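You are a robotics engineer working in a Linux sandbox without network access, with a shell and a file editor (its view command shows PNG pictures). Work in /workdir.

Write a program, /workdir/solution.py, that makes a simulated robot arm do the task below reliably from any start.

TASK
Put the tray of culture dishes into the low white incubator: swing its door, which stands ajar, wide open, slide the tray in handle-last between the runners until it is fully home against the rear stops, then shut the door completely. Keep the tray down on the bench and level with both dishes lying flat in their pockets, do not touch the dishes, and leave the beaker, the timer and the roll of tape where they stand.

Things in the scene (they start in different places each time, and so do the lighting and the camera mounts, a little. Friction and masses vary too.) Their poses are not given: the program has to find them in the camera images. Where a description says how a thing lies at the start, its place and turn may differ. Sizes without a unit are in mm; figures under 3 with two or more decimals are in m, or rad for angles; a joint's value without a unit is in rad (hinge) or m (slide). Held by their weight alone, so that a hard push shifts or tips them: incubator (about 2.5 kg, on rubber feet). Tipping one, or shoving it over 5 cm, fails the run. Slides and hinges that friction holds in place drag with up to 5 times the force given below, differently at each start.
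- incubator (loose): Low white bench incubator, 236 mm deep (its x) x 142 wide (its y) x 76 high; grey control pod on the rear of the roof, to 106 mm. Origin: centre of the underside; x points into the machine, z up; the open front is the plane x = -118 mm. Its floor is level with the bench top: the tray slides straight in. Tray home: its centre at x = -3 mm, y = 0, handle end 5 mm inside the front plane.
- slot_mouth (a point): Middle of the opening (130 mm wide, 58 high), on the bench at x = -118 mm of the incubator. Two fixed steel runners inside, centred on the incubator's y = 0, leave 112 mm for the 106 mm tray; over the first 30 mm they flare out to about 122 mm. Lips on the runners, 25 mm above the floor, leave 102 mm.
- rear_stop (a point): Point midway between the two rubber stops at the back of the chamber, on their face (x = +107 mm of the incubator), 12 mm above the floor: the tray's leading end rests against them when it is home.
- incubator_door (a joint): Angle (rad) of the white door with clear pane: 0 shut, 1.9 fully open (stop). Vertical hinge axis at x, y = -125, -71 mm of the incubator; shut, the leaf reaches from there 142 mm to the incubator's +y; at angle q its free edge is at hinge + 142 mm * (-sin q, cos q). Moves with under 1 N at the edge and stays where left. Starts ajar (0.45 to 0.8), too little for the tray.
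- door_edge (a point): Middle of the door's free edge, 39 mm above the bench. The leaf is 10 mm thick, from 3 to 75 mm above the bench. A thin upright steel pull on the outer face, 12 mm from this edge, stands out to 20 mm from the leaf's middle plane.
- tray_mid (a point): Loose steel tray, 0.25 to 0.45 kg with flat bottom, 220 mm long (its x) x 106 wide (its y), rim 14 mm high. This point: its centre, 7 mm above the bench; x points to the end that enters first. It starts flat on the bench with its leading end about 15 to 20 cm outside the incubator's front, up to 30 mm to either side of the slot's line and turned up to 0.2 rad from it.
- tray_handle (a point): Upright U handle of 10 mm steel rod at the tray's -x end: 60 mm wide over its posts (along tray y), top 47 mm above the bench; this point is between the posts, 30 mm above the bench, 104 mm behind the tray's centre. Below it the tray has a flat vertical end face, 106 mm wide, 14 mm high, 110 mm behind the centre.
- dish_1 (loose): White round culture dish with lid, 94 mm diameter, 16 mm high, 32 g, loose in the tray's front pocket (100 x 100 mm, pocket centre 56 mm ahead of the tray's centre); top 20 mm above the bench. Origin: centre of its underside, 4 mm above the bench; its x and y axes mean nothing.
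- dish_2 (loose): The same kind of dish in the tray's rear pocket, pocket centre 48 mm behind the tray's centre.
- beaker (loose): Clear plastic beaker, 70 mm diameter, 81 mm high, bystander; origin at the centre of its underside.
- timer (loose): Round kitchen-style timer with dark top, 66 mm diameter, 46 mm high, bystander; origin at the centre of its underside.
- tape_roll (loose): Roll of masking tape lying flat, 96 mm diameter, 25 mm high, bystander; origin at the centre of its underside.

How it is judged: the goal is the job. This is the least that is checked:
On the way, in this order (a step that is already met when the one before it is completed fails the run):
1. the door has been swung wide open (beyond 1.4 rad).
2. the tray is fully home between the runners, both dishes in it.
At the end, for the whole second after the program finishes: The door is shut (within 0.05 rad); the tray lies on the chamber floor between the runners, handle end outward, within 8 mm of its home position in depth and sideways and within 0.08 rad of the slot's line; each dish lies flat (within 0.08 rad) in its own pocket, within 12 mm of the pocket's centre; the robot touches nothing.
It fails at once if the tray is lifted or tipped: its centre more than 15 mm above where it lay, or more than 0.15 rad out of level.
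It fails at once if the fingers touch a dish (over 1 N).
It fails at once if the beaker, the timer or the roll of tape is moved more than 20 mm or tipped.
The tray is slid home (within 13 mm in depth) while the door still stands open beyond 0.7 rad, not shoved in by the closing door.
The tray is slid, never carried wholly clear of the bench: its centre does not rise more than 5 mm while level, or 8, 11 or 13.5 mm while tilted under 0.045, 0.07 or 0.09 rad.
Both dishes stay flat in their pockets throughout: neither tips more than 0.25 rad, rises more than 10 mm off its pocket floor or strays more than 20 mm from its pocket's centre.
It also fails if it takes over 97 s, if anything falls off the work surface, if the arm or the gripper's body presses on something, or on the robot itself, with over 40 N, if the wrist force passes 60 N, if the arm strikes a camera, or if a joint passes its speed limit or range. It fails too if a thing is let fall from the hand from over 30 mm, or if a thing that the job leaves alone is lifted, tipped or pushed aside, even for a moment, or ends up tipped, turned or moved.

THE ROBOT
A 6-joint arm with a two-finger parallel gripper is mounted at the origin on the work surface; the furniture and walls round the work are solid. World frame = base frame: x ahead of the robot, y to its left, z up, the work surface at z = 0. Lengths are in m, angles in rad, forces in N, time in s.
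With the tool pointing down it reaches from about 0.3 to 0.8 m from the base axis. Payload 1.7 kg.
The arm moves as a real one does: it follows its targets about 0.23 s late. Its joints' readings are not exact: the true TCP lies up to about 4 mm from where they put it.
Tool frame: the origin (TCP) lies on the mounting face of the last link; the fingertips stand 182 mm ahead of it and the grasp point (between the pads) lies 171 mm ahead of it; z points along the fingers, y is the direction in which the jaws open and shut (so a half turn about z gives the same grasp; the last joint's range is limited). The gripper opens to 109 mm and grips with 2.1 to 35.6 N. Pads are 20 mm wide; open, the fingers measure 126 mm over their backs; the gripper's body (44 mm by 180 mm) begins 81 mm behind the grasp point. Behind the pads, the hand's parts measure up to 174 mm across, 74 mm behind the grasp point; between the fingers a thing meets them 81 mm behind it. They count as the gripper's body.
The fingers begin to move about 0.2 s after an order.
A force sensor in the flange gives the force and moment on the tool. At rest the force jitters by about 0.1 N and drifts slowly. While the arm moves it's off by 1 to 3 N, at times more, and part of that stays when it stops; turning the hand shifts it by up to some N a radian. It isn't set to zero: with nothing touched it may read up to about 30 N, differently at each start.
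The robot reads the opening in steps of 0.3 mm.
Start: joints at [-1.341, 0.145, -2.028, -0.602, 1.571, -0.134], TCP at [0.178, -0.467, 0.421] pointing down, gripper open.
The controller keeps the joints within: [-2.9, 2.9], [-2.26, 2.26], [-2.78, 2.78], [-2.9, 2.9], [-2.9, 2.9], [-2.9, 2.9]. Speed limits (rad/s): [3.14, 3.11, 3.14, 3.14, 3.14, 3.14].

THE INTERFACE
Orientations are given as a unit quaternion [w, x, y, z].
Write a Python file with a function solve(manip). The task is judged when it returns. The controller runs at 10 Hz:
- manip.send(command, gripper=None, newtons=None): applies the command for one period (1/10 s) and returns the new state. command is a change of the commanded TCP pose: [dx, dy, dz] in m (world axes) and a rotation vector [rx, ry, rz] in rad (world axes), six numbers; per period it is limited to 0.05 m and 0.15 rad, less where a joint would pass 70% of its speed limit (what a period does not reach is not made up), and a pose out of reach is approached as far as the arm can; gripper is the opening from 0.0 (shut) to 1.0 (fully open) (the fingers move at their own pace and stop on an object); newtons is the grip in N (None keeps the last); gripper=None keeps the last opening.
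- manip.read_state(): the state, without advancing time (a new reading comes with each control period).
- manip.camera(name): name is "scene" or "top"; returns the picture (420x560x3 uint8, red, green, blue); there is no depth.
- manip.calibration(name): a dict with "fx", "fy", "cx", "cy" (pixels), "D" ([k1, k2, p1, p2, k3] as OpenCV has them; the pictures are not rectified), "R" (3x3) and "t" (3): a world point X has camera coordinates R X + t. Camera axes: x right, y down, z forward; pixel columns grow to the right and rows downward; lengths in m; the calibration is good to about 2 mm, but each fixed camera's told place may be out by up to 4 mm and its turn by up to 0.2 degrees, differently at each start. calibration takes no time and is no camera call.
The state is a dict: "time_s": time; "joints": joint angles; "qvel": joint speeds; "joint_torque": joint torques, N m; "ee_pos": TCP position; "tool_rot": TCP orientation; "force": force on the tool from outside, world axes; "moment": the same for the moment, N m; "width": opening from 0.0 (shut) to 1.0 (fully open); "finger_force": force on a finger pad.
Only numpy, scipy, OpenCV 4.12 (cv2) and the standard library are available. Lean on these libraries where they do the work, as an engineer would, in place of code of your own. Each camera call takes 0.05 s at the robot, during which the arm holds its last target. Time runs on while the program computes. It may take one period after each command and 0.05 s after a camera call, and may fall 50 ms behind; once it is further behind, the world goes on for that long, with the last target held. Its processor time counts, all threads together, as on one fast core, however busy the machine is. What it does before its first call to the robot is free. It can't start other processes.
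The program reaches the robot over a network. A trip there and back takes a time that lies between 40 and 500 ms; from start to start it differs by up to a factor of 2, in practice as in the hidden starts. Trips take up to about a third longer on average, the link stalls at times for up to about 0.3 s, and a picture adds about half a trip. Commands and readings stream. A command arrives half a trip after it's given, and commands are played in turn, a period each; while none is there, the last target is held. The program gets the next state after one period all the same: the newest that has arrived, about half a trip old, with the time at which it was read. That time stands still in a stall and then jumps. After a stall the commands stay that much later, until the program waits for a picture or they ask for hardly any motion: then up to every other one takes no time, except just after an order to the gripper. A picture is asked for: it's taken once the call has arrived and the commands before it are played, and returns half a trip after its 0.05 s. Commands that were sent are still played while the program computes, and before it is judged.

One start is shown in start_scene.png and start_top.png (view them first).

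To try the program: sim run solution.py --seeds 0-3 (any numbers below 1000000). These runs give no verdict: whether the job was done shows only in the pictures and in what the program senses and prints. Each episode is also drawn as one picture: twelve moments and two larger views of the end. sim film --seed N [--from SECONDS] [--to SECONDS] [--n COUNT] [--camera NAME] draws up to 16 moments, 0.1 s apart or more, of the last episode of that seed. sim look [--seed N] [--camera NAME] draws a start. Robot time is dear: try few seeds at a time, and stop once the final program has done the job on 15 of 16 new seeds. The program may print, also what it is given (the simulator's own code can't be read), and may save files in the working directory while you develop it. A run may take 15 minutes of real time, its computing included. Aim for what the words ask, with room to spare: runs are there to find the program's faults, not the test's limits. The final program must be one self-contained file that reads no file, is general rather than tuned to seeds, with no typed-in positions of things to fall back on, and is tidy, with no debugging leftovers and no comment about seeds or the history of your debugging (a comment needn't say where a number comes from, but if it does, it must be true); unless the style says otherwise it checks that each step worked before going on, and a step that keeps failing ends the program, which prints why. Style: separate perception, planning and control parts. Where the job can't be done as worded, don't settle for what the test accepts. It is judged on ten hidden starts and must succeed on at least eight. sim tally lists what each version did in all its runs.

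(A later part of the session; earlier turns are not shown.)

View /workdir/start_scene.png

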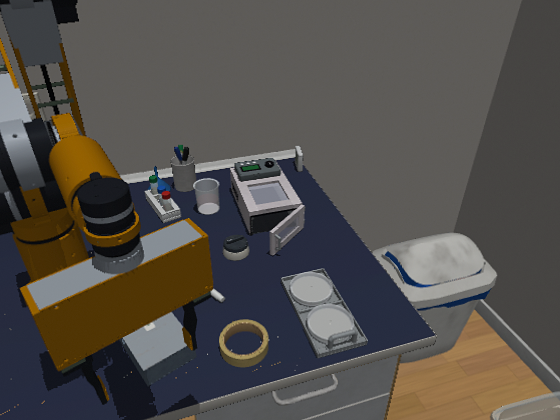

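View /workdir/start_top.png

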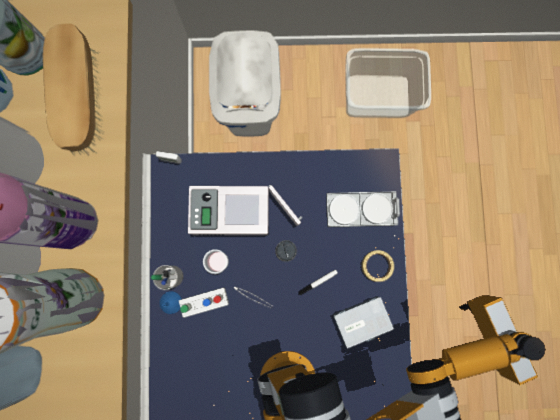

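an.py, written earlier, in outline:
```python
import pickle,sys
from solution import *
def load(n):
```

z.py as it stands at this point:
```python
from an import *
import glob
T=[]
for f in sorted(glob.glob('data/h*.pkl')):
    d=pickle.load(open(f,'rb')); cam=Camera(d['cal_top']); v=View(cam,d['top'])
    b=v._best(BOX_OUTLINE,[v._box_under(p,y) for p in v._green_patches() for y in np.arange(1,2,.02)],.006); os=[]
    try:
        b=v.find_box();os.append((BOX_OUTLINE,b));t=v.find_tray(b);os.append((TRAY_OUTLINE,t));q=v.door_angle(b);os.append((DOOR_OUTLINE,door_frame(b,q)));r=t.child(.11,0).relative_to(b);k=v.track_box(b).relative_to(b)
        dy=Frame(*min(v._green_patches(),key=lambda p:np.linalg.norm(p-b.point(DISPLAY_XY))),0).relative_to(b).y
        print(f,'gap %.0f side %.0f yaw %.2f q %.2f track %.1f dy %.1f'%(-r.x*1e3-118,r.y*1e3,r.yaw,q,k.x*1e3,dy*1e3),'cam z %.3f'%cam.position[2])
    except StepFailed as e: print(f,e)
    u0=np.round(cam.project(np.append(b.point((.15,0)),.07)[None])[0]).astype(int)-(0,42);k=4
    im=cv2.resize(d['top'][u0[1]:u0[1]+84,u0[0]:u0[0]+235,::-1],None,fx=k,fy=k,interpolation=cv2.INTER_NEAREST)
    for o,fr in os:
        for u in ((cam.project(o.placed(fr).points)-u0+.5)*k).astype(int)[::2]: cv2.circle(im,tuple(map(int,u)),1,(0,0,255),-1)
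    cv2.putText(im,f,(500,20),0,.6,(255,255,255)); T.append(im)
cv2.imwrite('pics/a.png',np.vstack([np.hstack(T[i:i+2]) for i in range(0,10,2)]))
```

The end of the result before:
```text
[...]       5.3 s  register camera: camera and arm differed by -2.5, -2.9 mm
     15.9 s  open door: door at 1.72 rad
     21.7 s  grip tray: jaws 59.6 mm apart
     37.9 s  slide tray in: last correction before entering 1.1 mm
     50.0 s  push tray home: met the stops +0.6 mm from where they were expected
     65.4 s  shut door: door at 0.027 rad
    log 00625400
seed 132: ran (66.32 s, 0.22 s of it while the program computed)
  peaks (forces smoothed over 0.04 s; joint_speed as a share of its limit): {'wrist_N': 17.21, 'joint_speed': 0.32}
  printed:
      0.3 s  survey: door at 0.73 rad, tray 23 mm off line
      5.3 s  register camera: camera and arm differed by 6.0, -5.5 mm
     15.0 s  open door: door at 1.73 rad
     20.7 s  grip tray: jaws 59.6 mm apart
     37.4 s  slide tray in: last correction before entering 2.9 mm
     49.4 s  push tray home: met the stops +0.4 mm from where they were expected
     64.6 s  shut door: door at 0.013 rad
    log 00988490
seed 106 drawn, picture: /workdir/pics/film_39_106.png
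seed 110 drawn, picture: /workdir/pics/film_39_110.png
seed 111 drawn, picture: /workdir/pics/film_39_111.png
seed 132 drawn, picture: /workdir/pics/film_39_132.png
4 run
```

```bash
cd /workdir; N="05095393 00711131 00625400 00988490"; for n in $N; do python3 an.py $n; echo; cp pics/a.png pics/an_$n.png; done; python3 - $N <<'E'
import cv2,numpy as np,sys
cv2.imwrite('pics/b.png',np.vstack([cv2.imread('pics/an_%s.png'%n)[20:360,:1600] for n in sys.argv[1:]]))
E
```

View /workdir/pics/b.png

View /workdir/pics/an_00711131.png

View /workdir/pics/an_05095393.png

```text
0.3 box 0.1 -0.0 -0.0004 door 0.713
5.3 box 0.1 0.0 -0.0005 door 0.723
15.4 box 0.1 -0.1 -0.0001 door 1.740
17.4 box 0.1 -0.1 -0.0000 door 1.741
28.1 box 0.2 0.0 -0.0007 door 1.730
30.3 box -0.0 0.0 -0.0005 door 1.730
35.6 box -0.0 0.0 -0.0009 door 1.738
40.7 box -0.0 0.0 -0.0009 door 0.010
55.1 box -0.1 -0.0 -0.0002 door 1.750
68.6 box -0.0 0.0 0.0000 door -0.000

0.3 box -0.1 0.0 0.0002 door 0.787
5.0 box -0.1 0.0 0.0003 door 0.794
15.0 box -0.1 -0.0 0.0011 door 1.732
17.0 box -0.1 -0.1 0.0009 door 1.732
26.9 box -0.2 0.0 0.0004 door 1.733
29.0 box -0.1 0.0 0.0001 door 1.734
34.2 box -0.1 0.0 0.0005 door 1.733
the door is not to be seen where it should be
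53.4 box -0.1 0.0 0.0004 door 1.732
54.3 box -0.1 -0.0 0.0007 door 1.732
67.5 box -0.2 -0.0 0.0002 door -0.001

0.3 box -0.4 -0.0 -0.0006 door 0.532
5.3 box -0.4 -0.0 -0.0005 door 0.536
15.9 box -0.4 -0.0 -0.0002 door 1.721
17.9 box -0.4 -0.0 -0.0004 door 1.719
27.7 box -0.4 0.0 -0.0001 door 1.722
28.8 box -0.4 -0.0 -0.0005 door 1.721
32.8 box -0.3 -0.0 -0.0003 door 1.722
37.9 box -0.4 -0.0 -0.0003 door 0.029
52.2 box -0.4 -0.0 -0.0005 door 1.721
65.4 box -0.5 -0.0 -0.0005 door 0.027

0.3 box 0.5 0.0 0.0012 door 0.729
5.3 box 0.1 0.1 -0.0006 door 0.738
15.0 box 0.5 -0.0 0.0011 door 1.732
17.0 box 0.4 -0.0 0.0011 door 1.731
27.1 box 0.2 0.1 0.0008 door 1.739
32.3 box 0.3 0.1 0.0002 door 1.753
the door is not to be seen where it should be
51.6 box 0.4 0.1 -0.0005 door 1.739
64.6 box 0.5 0.1 -0.0006 door 0.013
```

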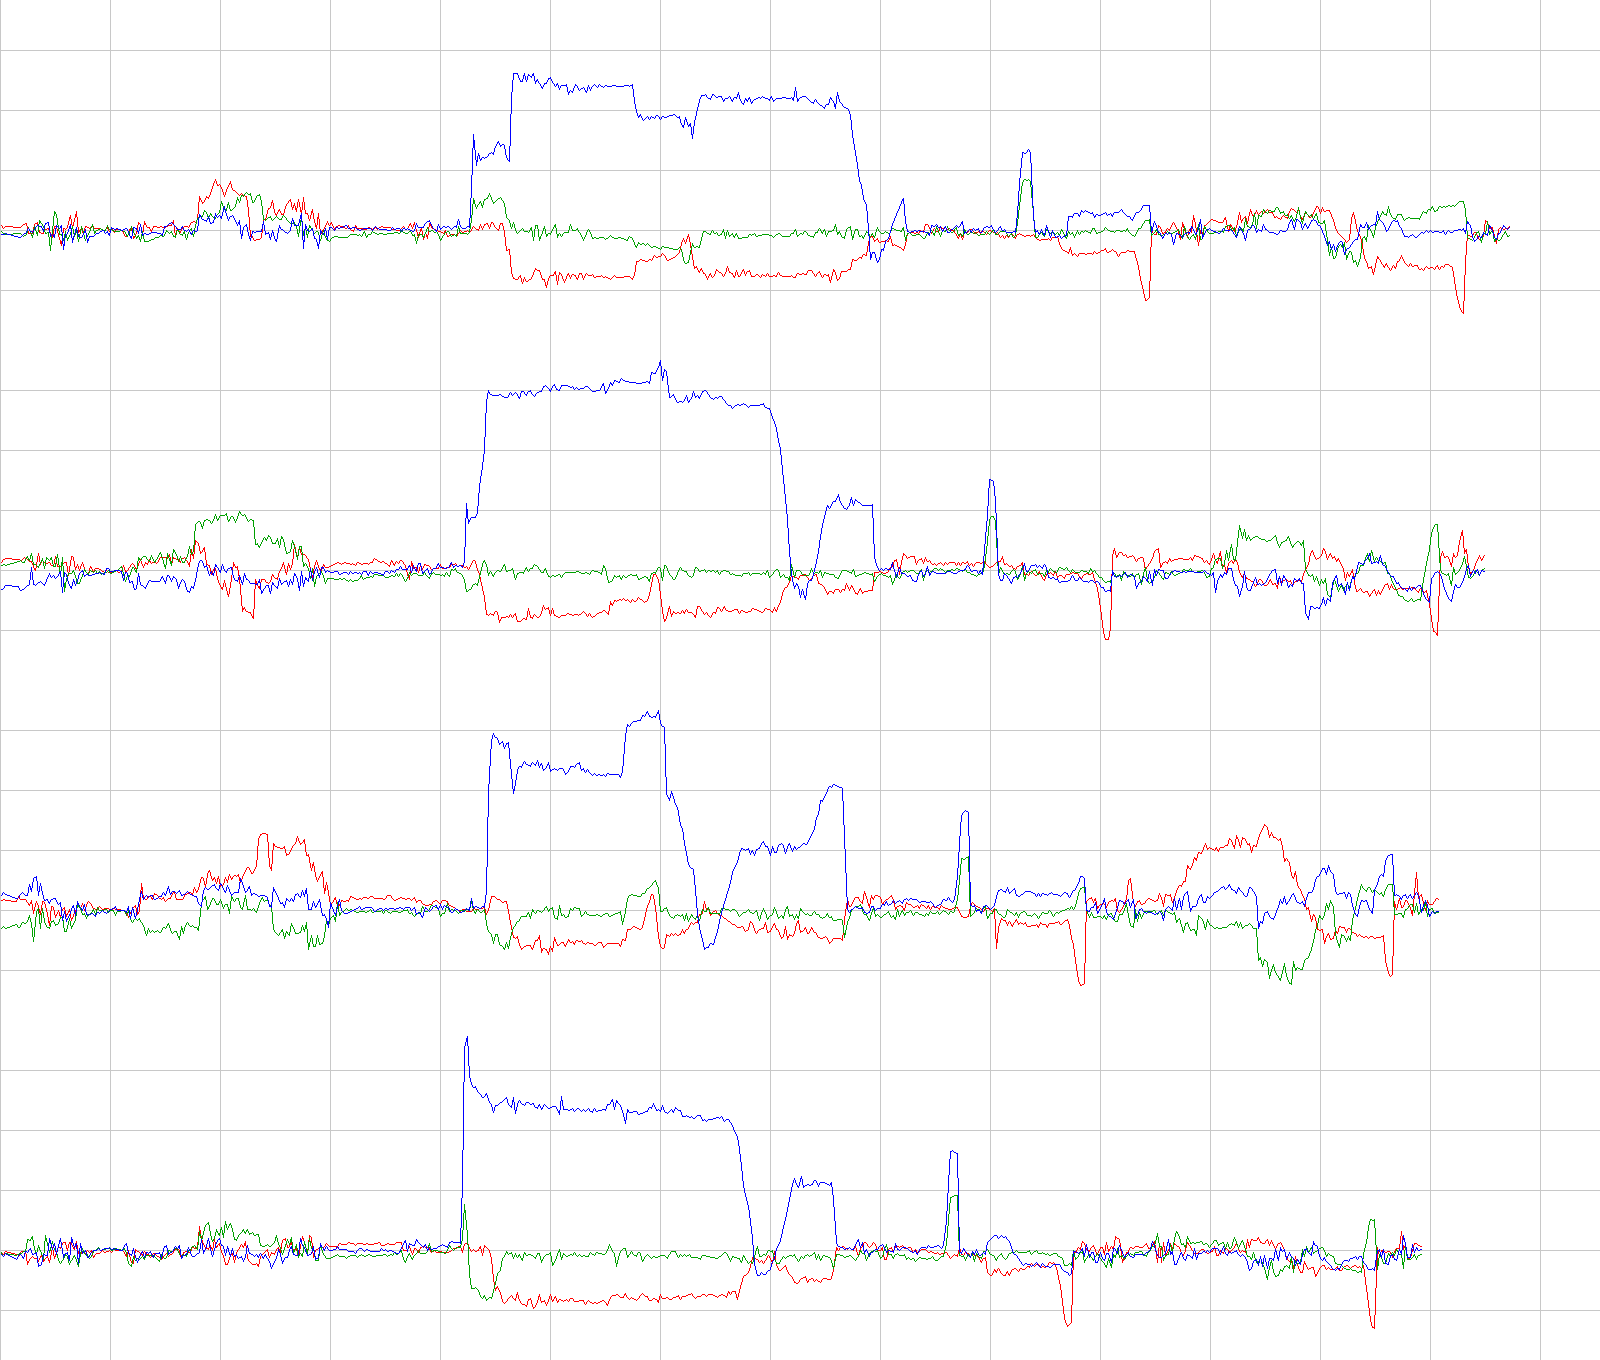

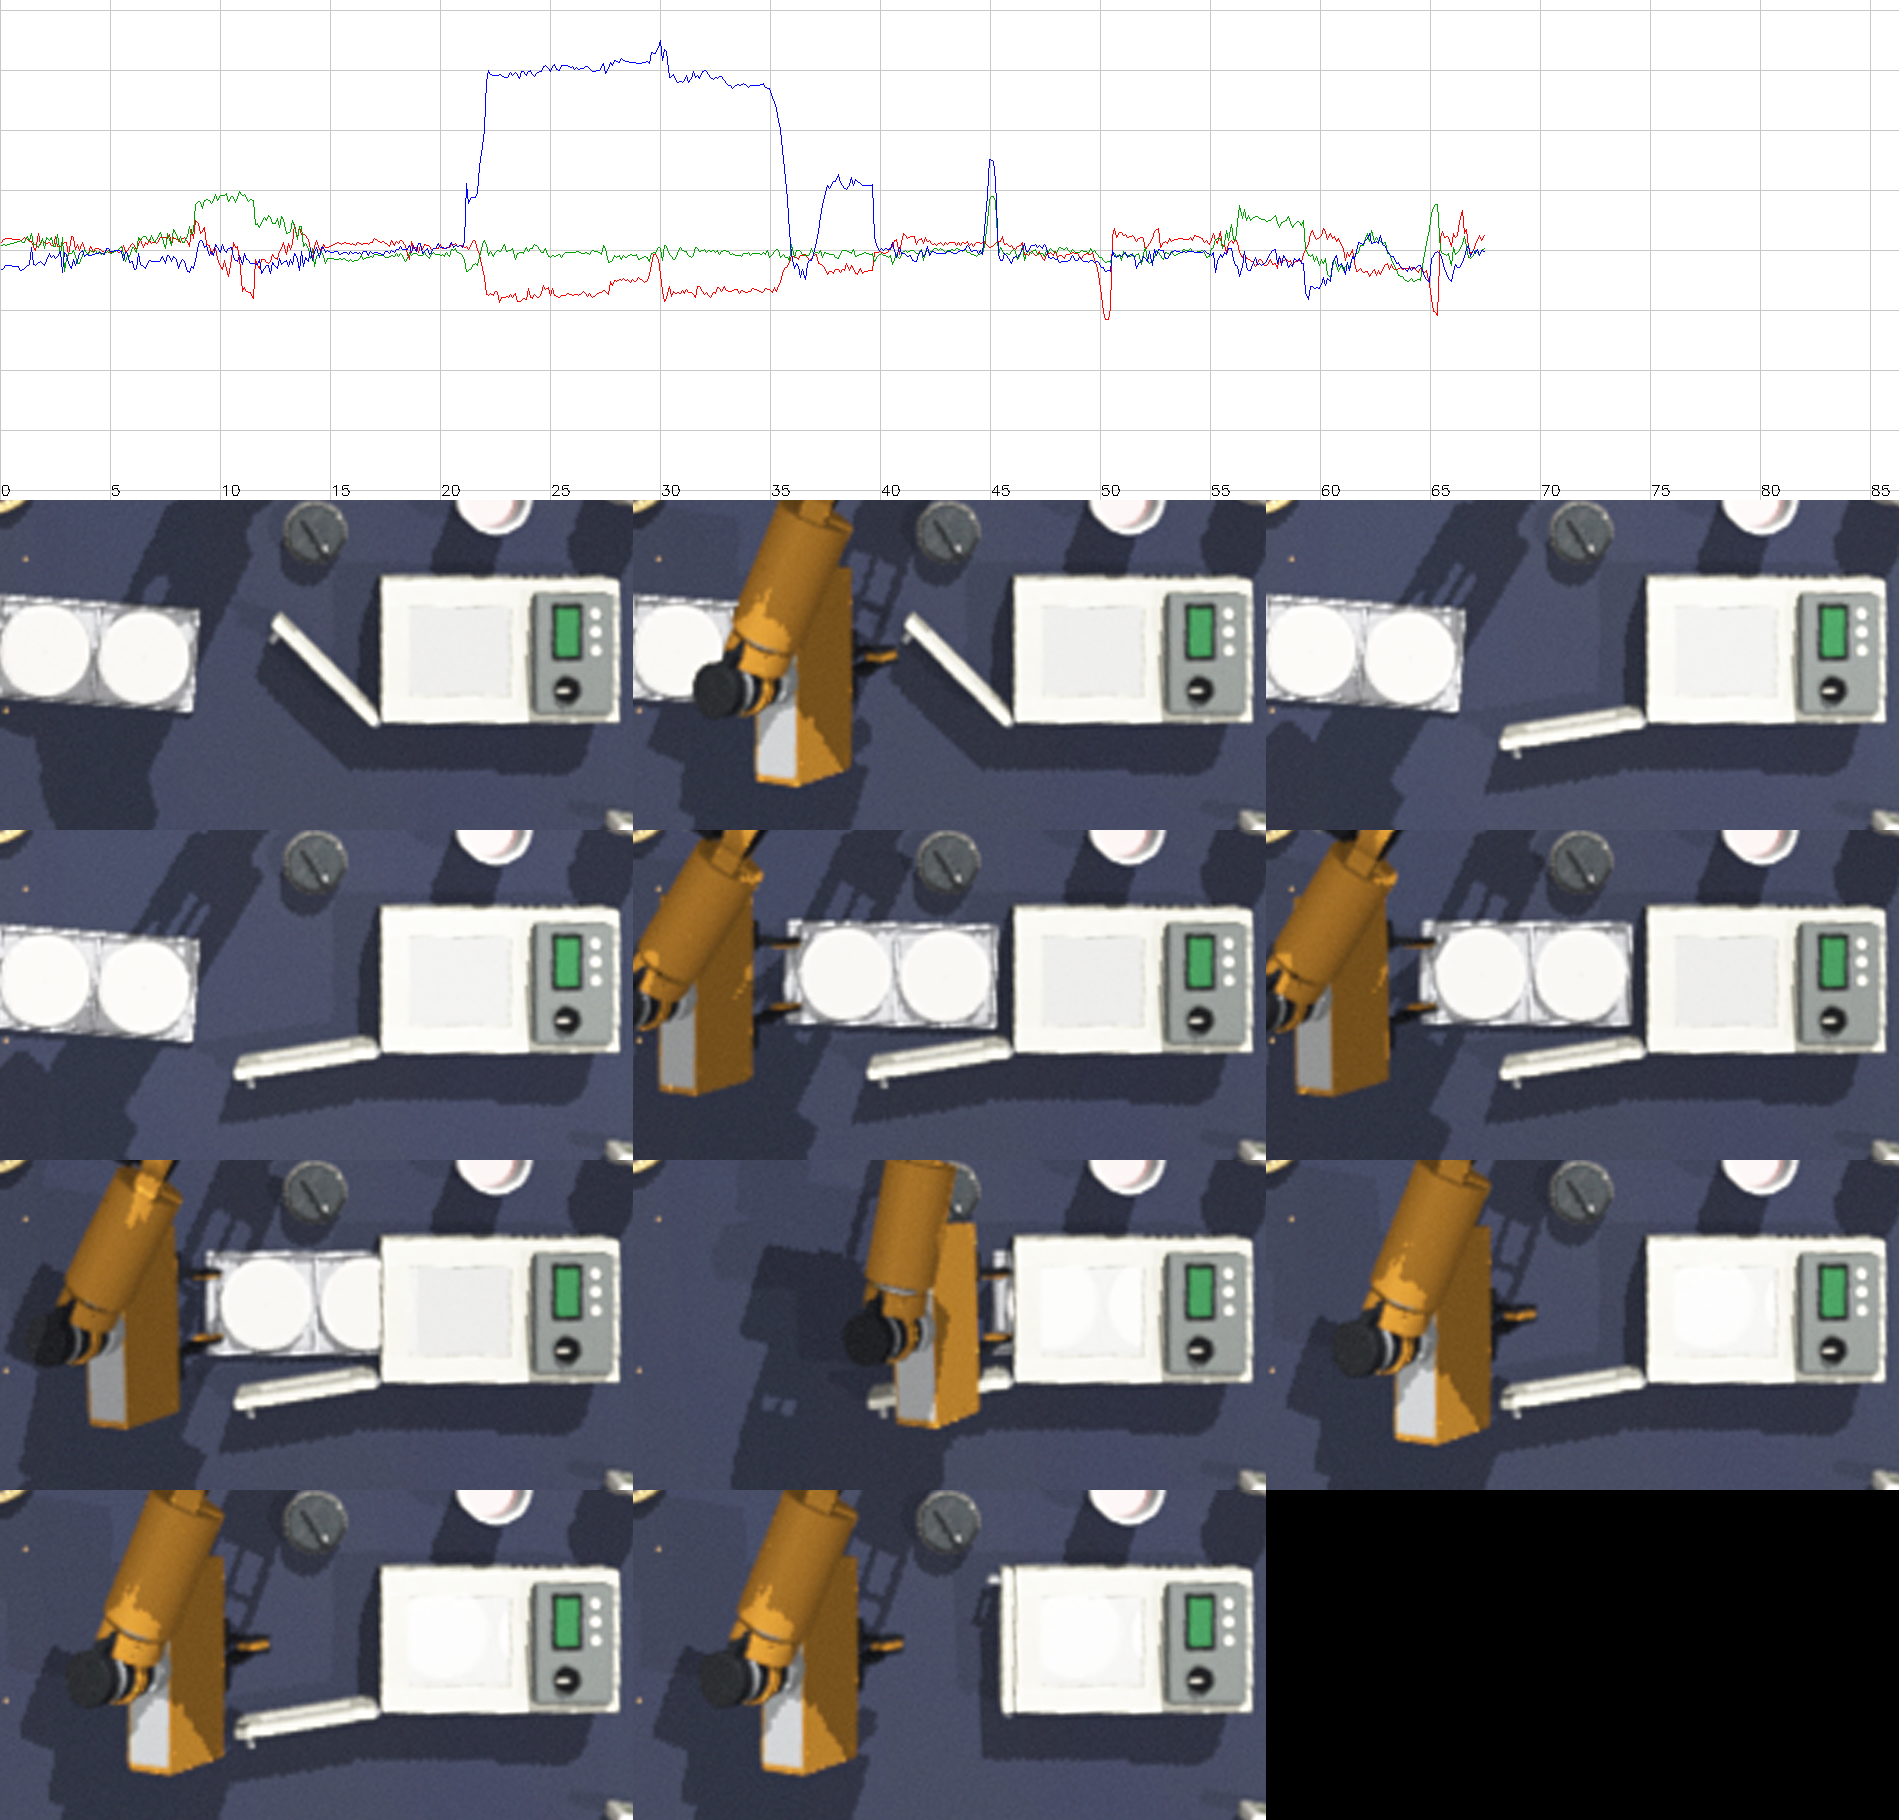

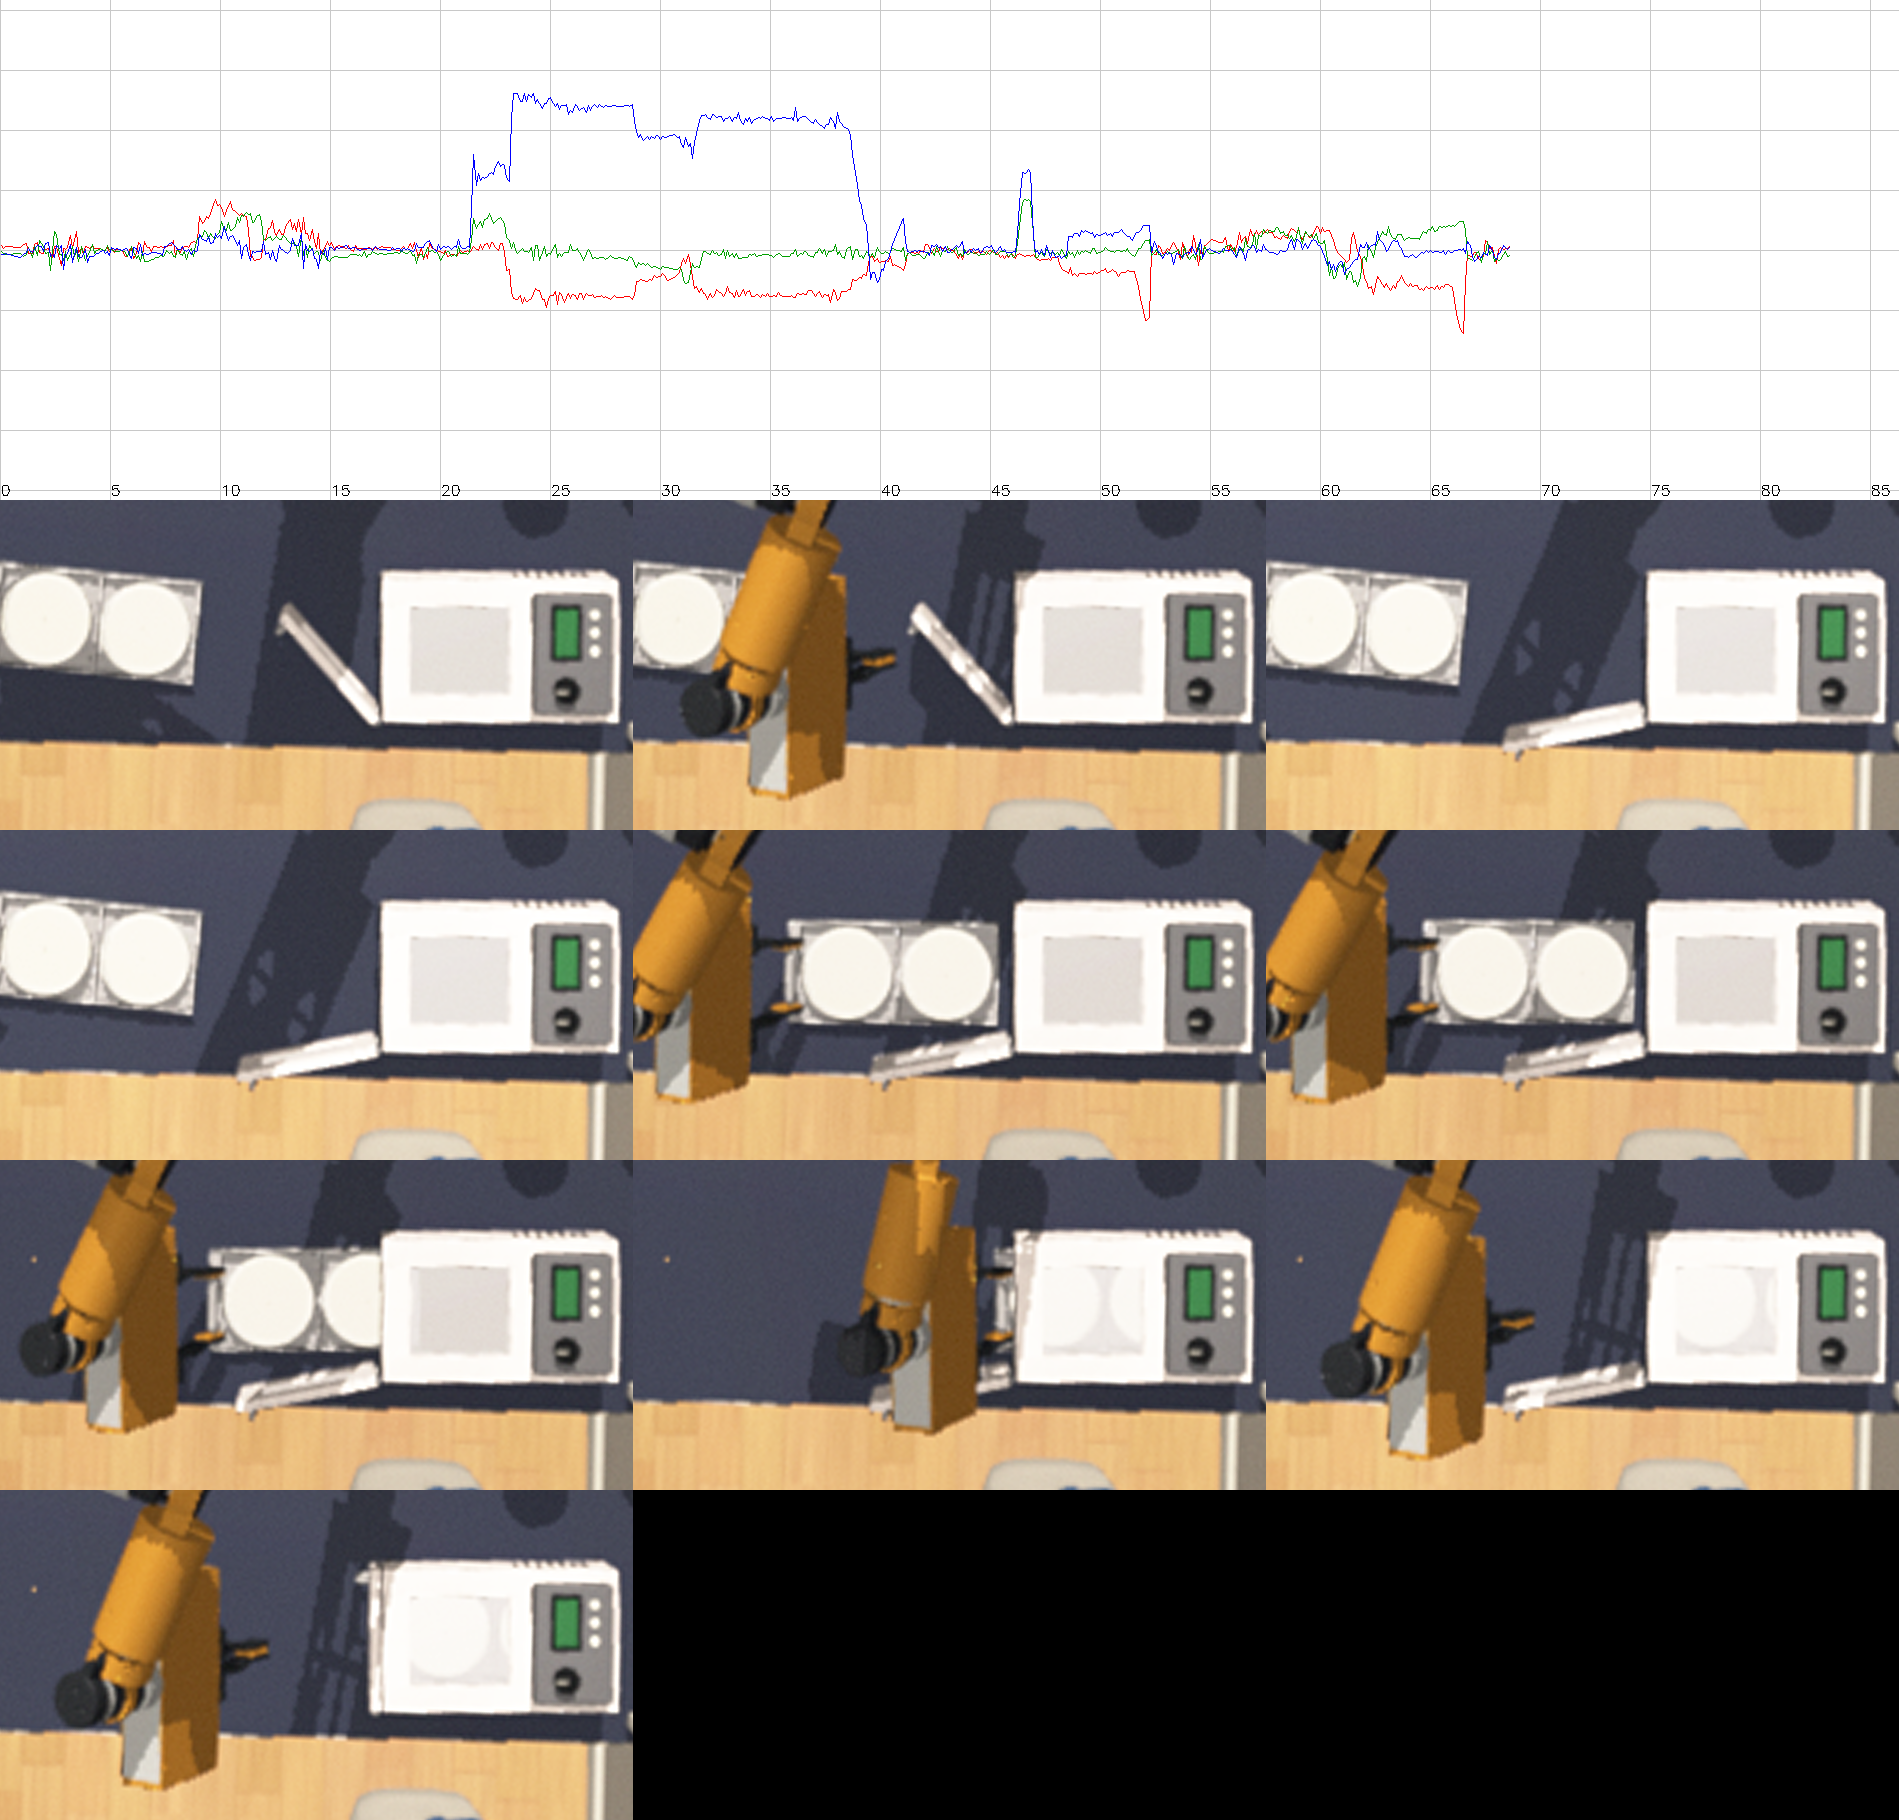

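```bash
cd /workdir; cat > z.py <<'E'
from an import *
import glob
log,pics,cam,b,sc=load('00711131')
for k in (8,9):
  v=View(cam,pics[k][1]); b=v.find_box()
  an=np.arange(-0.08, 2.0, 0.02); sc=np.clip(v._contrast(DOOR_OUTLINE,[door_frame(b,a) for a in an],.004),-80,80).mean(1)
  print([(round(an[i],2),round(sc[i],1)) for i in np.argsort(-sc)[:8]])
  for a in an[np.argsort(-sc)[:1]]:
    s,f=v._edge_shifts(v.grey,DOOR_OUTLINE.placed(door_frame(b,a)),.009); print((s*1e3),f*1)
T=[]
for f in sorted(glob.glob('data/r*.pkl')):
    n=f[6:14]; log,pics,cam,b,sc=load(n)
    sh=View(cam,pics[1][1]).hand_shift(hand(log[pics[1][0]][0])); cam.position-=sh; b=Frame(b.x-sh[0],b.y-sh[1],b.yaw)
    d=[hand(l[0]).frame().relative_to(b).x for l in log[pics[-1][0]-45:]]
    v=View(cam,pics[-1][1]); bb=v.track_box(b)
    print(n,'door contact %.1f'%(max(d)*1e3+140),'angle %.3f'%v.door_angle(bb),'yaw %.3f'%b.yaw)
    u0=np.round(cam.project(np.append(b.point((-.125,0)),.07)[None])[0]).astype(int)-(11,32);k=10
    T.append(cv2.resize(pics[-1][1][u0[1]:u0[1]+64,u0[0]:u0[0]+23,::-1],None,fx=k,fy=k,interpolation=cv2.INTER_NEAREST))
cv2.imwrite('pics/a.png',np.hstack(T))
E
python3 z.py
```

View /workdir/pics/a.png

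```text
[(np.float64(1.76), np.float32(80.0)), (np.float64(1.74), np.float32(80.0)), (np.float64(1.72), np.float32(80.0)), (np.float64(1.7), np.float32(80.0)), (np.float64(1.78), np.float32(74.5)), (np.float64(1.68), np.float32(60.5)), (np.float64(1.8), np.float32(56.0)), (np.float64(1.82), np.float32(40.9))]
[-1.  -1.  -1.5 -1.5 -0.5  0.   0.   0.  -0.5 -0.5 -1.  -1.  -1.  -1.5 -1.  -1.  -1.  -1.  -1.  -1.  -1.  -1.  -1.5 -1.5 -2.  -2.  -2.  -1.5 -1.5 -1.5 -1.5 -1.5 -1.5 -1.5 -2.  -2.  -2.5 -2.5 -2.5
 -3.  -2.5 -2.5 -2.5 -2.5 -2.5 -2.5 -2.5 -2.5 -3.  -3.  -3.5 -3.5 -4.  -4. ] [1 1 1 1 1 1 1 1 1 1 1 1 1 1 1 1 1 1 1 1 1 1 1 1 1 1 1 1 1 1 1 1 1 1 1 1 1 1 1 1 1 1 1 1 1 1 1 1 1 1 1 1 1 1]
[(np.float64(1.76), np.float32(80.0)), (np.float64(1.74), np.float32(80.0)), (np.float64(1.72), np.float32(80.0)), (np.float64(1.7), np.float32(80.0)), (np.float64(1.78), np.float32(74.1)), (np.float64(1.68), np.float32(61.6)), (np.float64(1.8), np.float32(55.5)), (np.float64(1.82), np.float32(40.4))]
[-1.  -1.  -1.5 -1.5 -0.5  0.   0.   0.  -0.5 -0.5 -1.  -1.  -1.  -1.5 -1.  -1.  -1.  -1.  -1.  -1.  -1.  -1.  -1.5 -1.5 -2.  -2.  -2.  -1.5 -1.5 -1.5 -1.5 -1.5 -1.5 -2.  -2.  -2.  -2.5 -2.5 -2.5
 -3.  -2.5 -2.5 -2.5 -2.5 -2.5 -2.5 -2.5 -2.5 -3.  -3.  -3.5 -3.5 -4.  -4. ] [1 1 1 1 1 1 1 1 1 1 1 1 1 1 1 1 1 1 1 1 1 1 1 1 1 1 1 1 1 1 1 1 1 1 1 1 1 1 1 1 1 1 1 1 1 1 1 1 1 1 1 1 1 1]
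00625400 door contact -0.1 angle 0.027 yaw 1.555
00711131 door contact -0.2 angle -0.001 yaw 1.548
00988490 door contact -0.0 angle 0.013 yaw 1.638
02885199 door contact -0.1 angle 0.002 yaw 1.650
03456147 door contact 0.6 angle 0.007 yaw 1.576
03768673 door contact 6.8 angle -0.009 yaw 1.452
04135344 door contact -0.6 angle 0.000 yaw 1.469
05095393 door contact 0.6 angle -0.000 yaw 1.588
```

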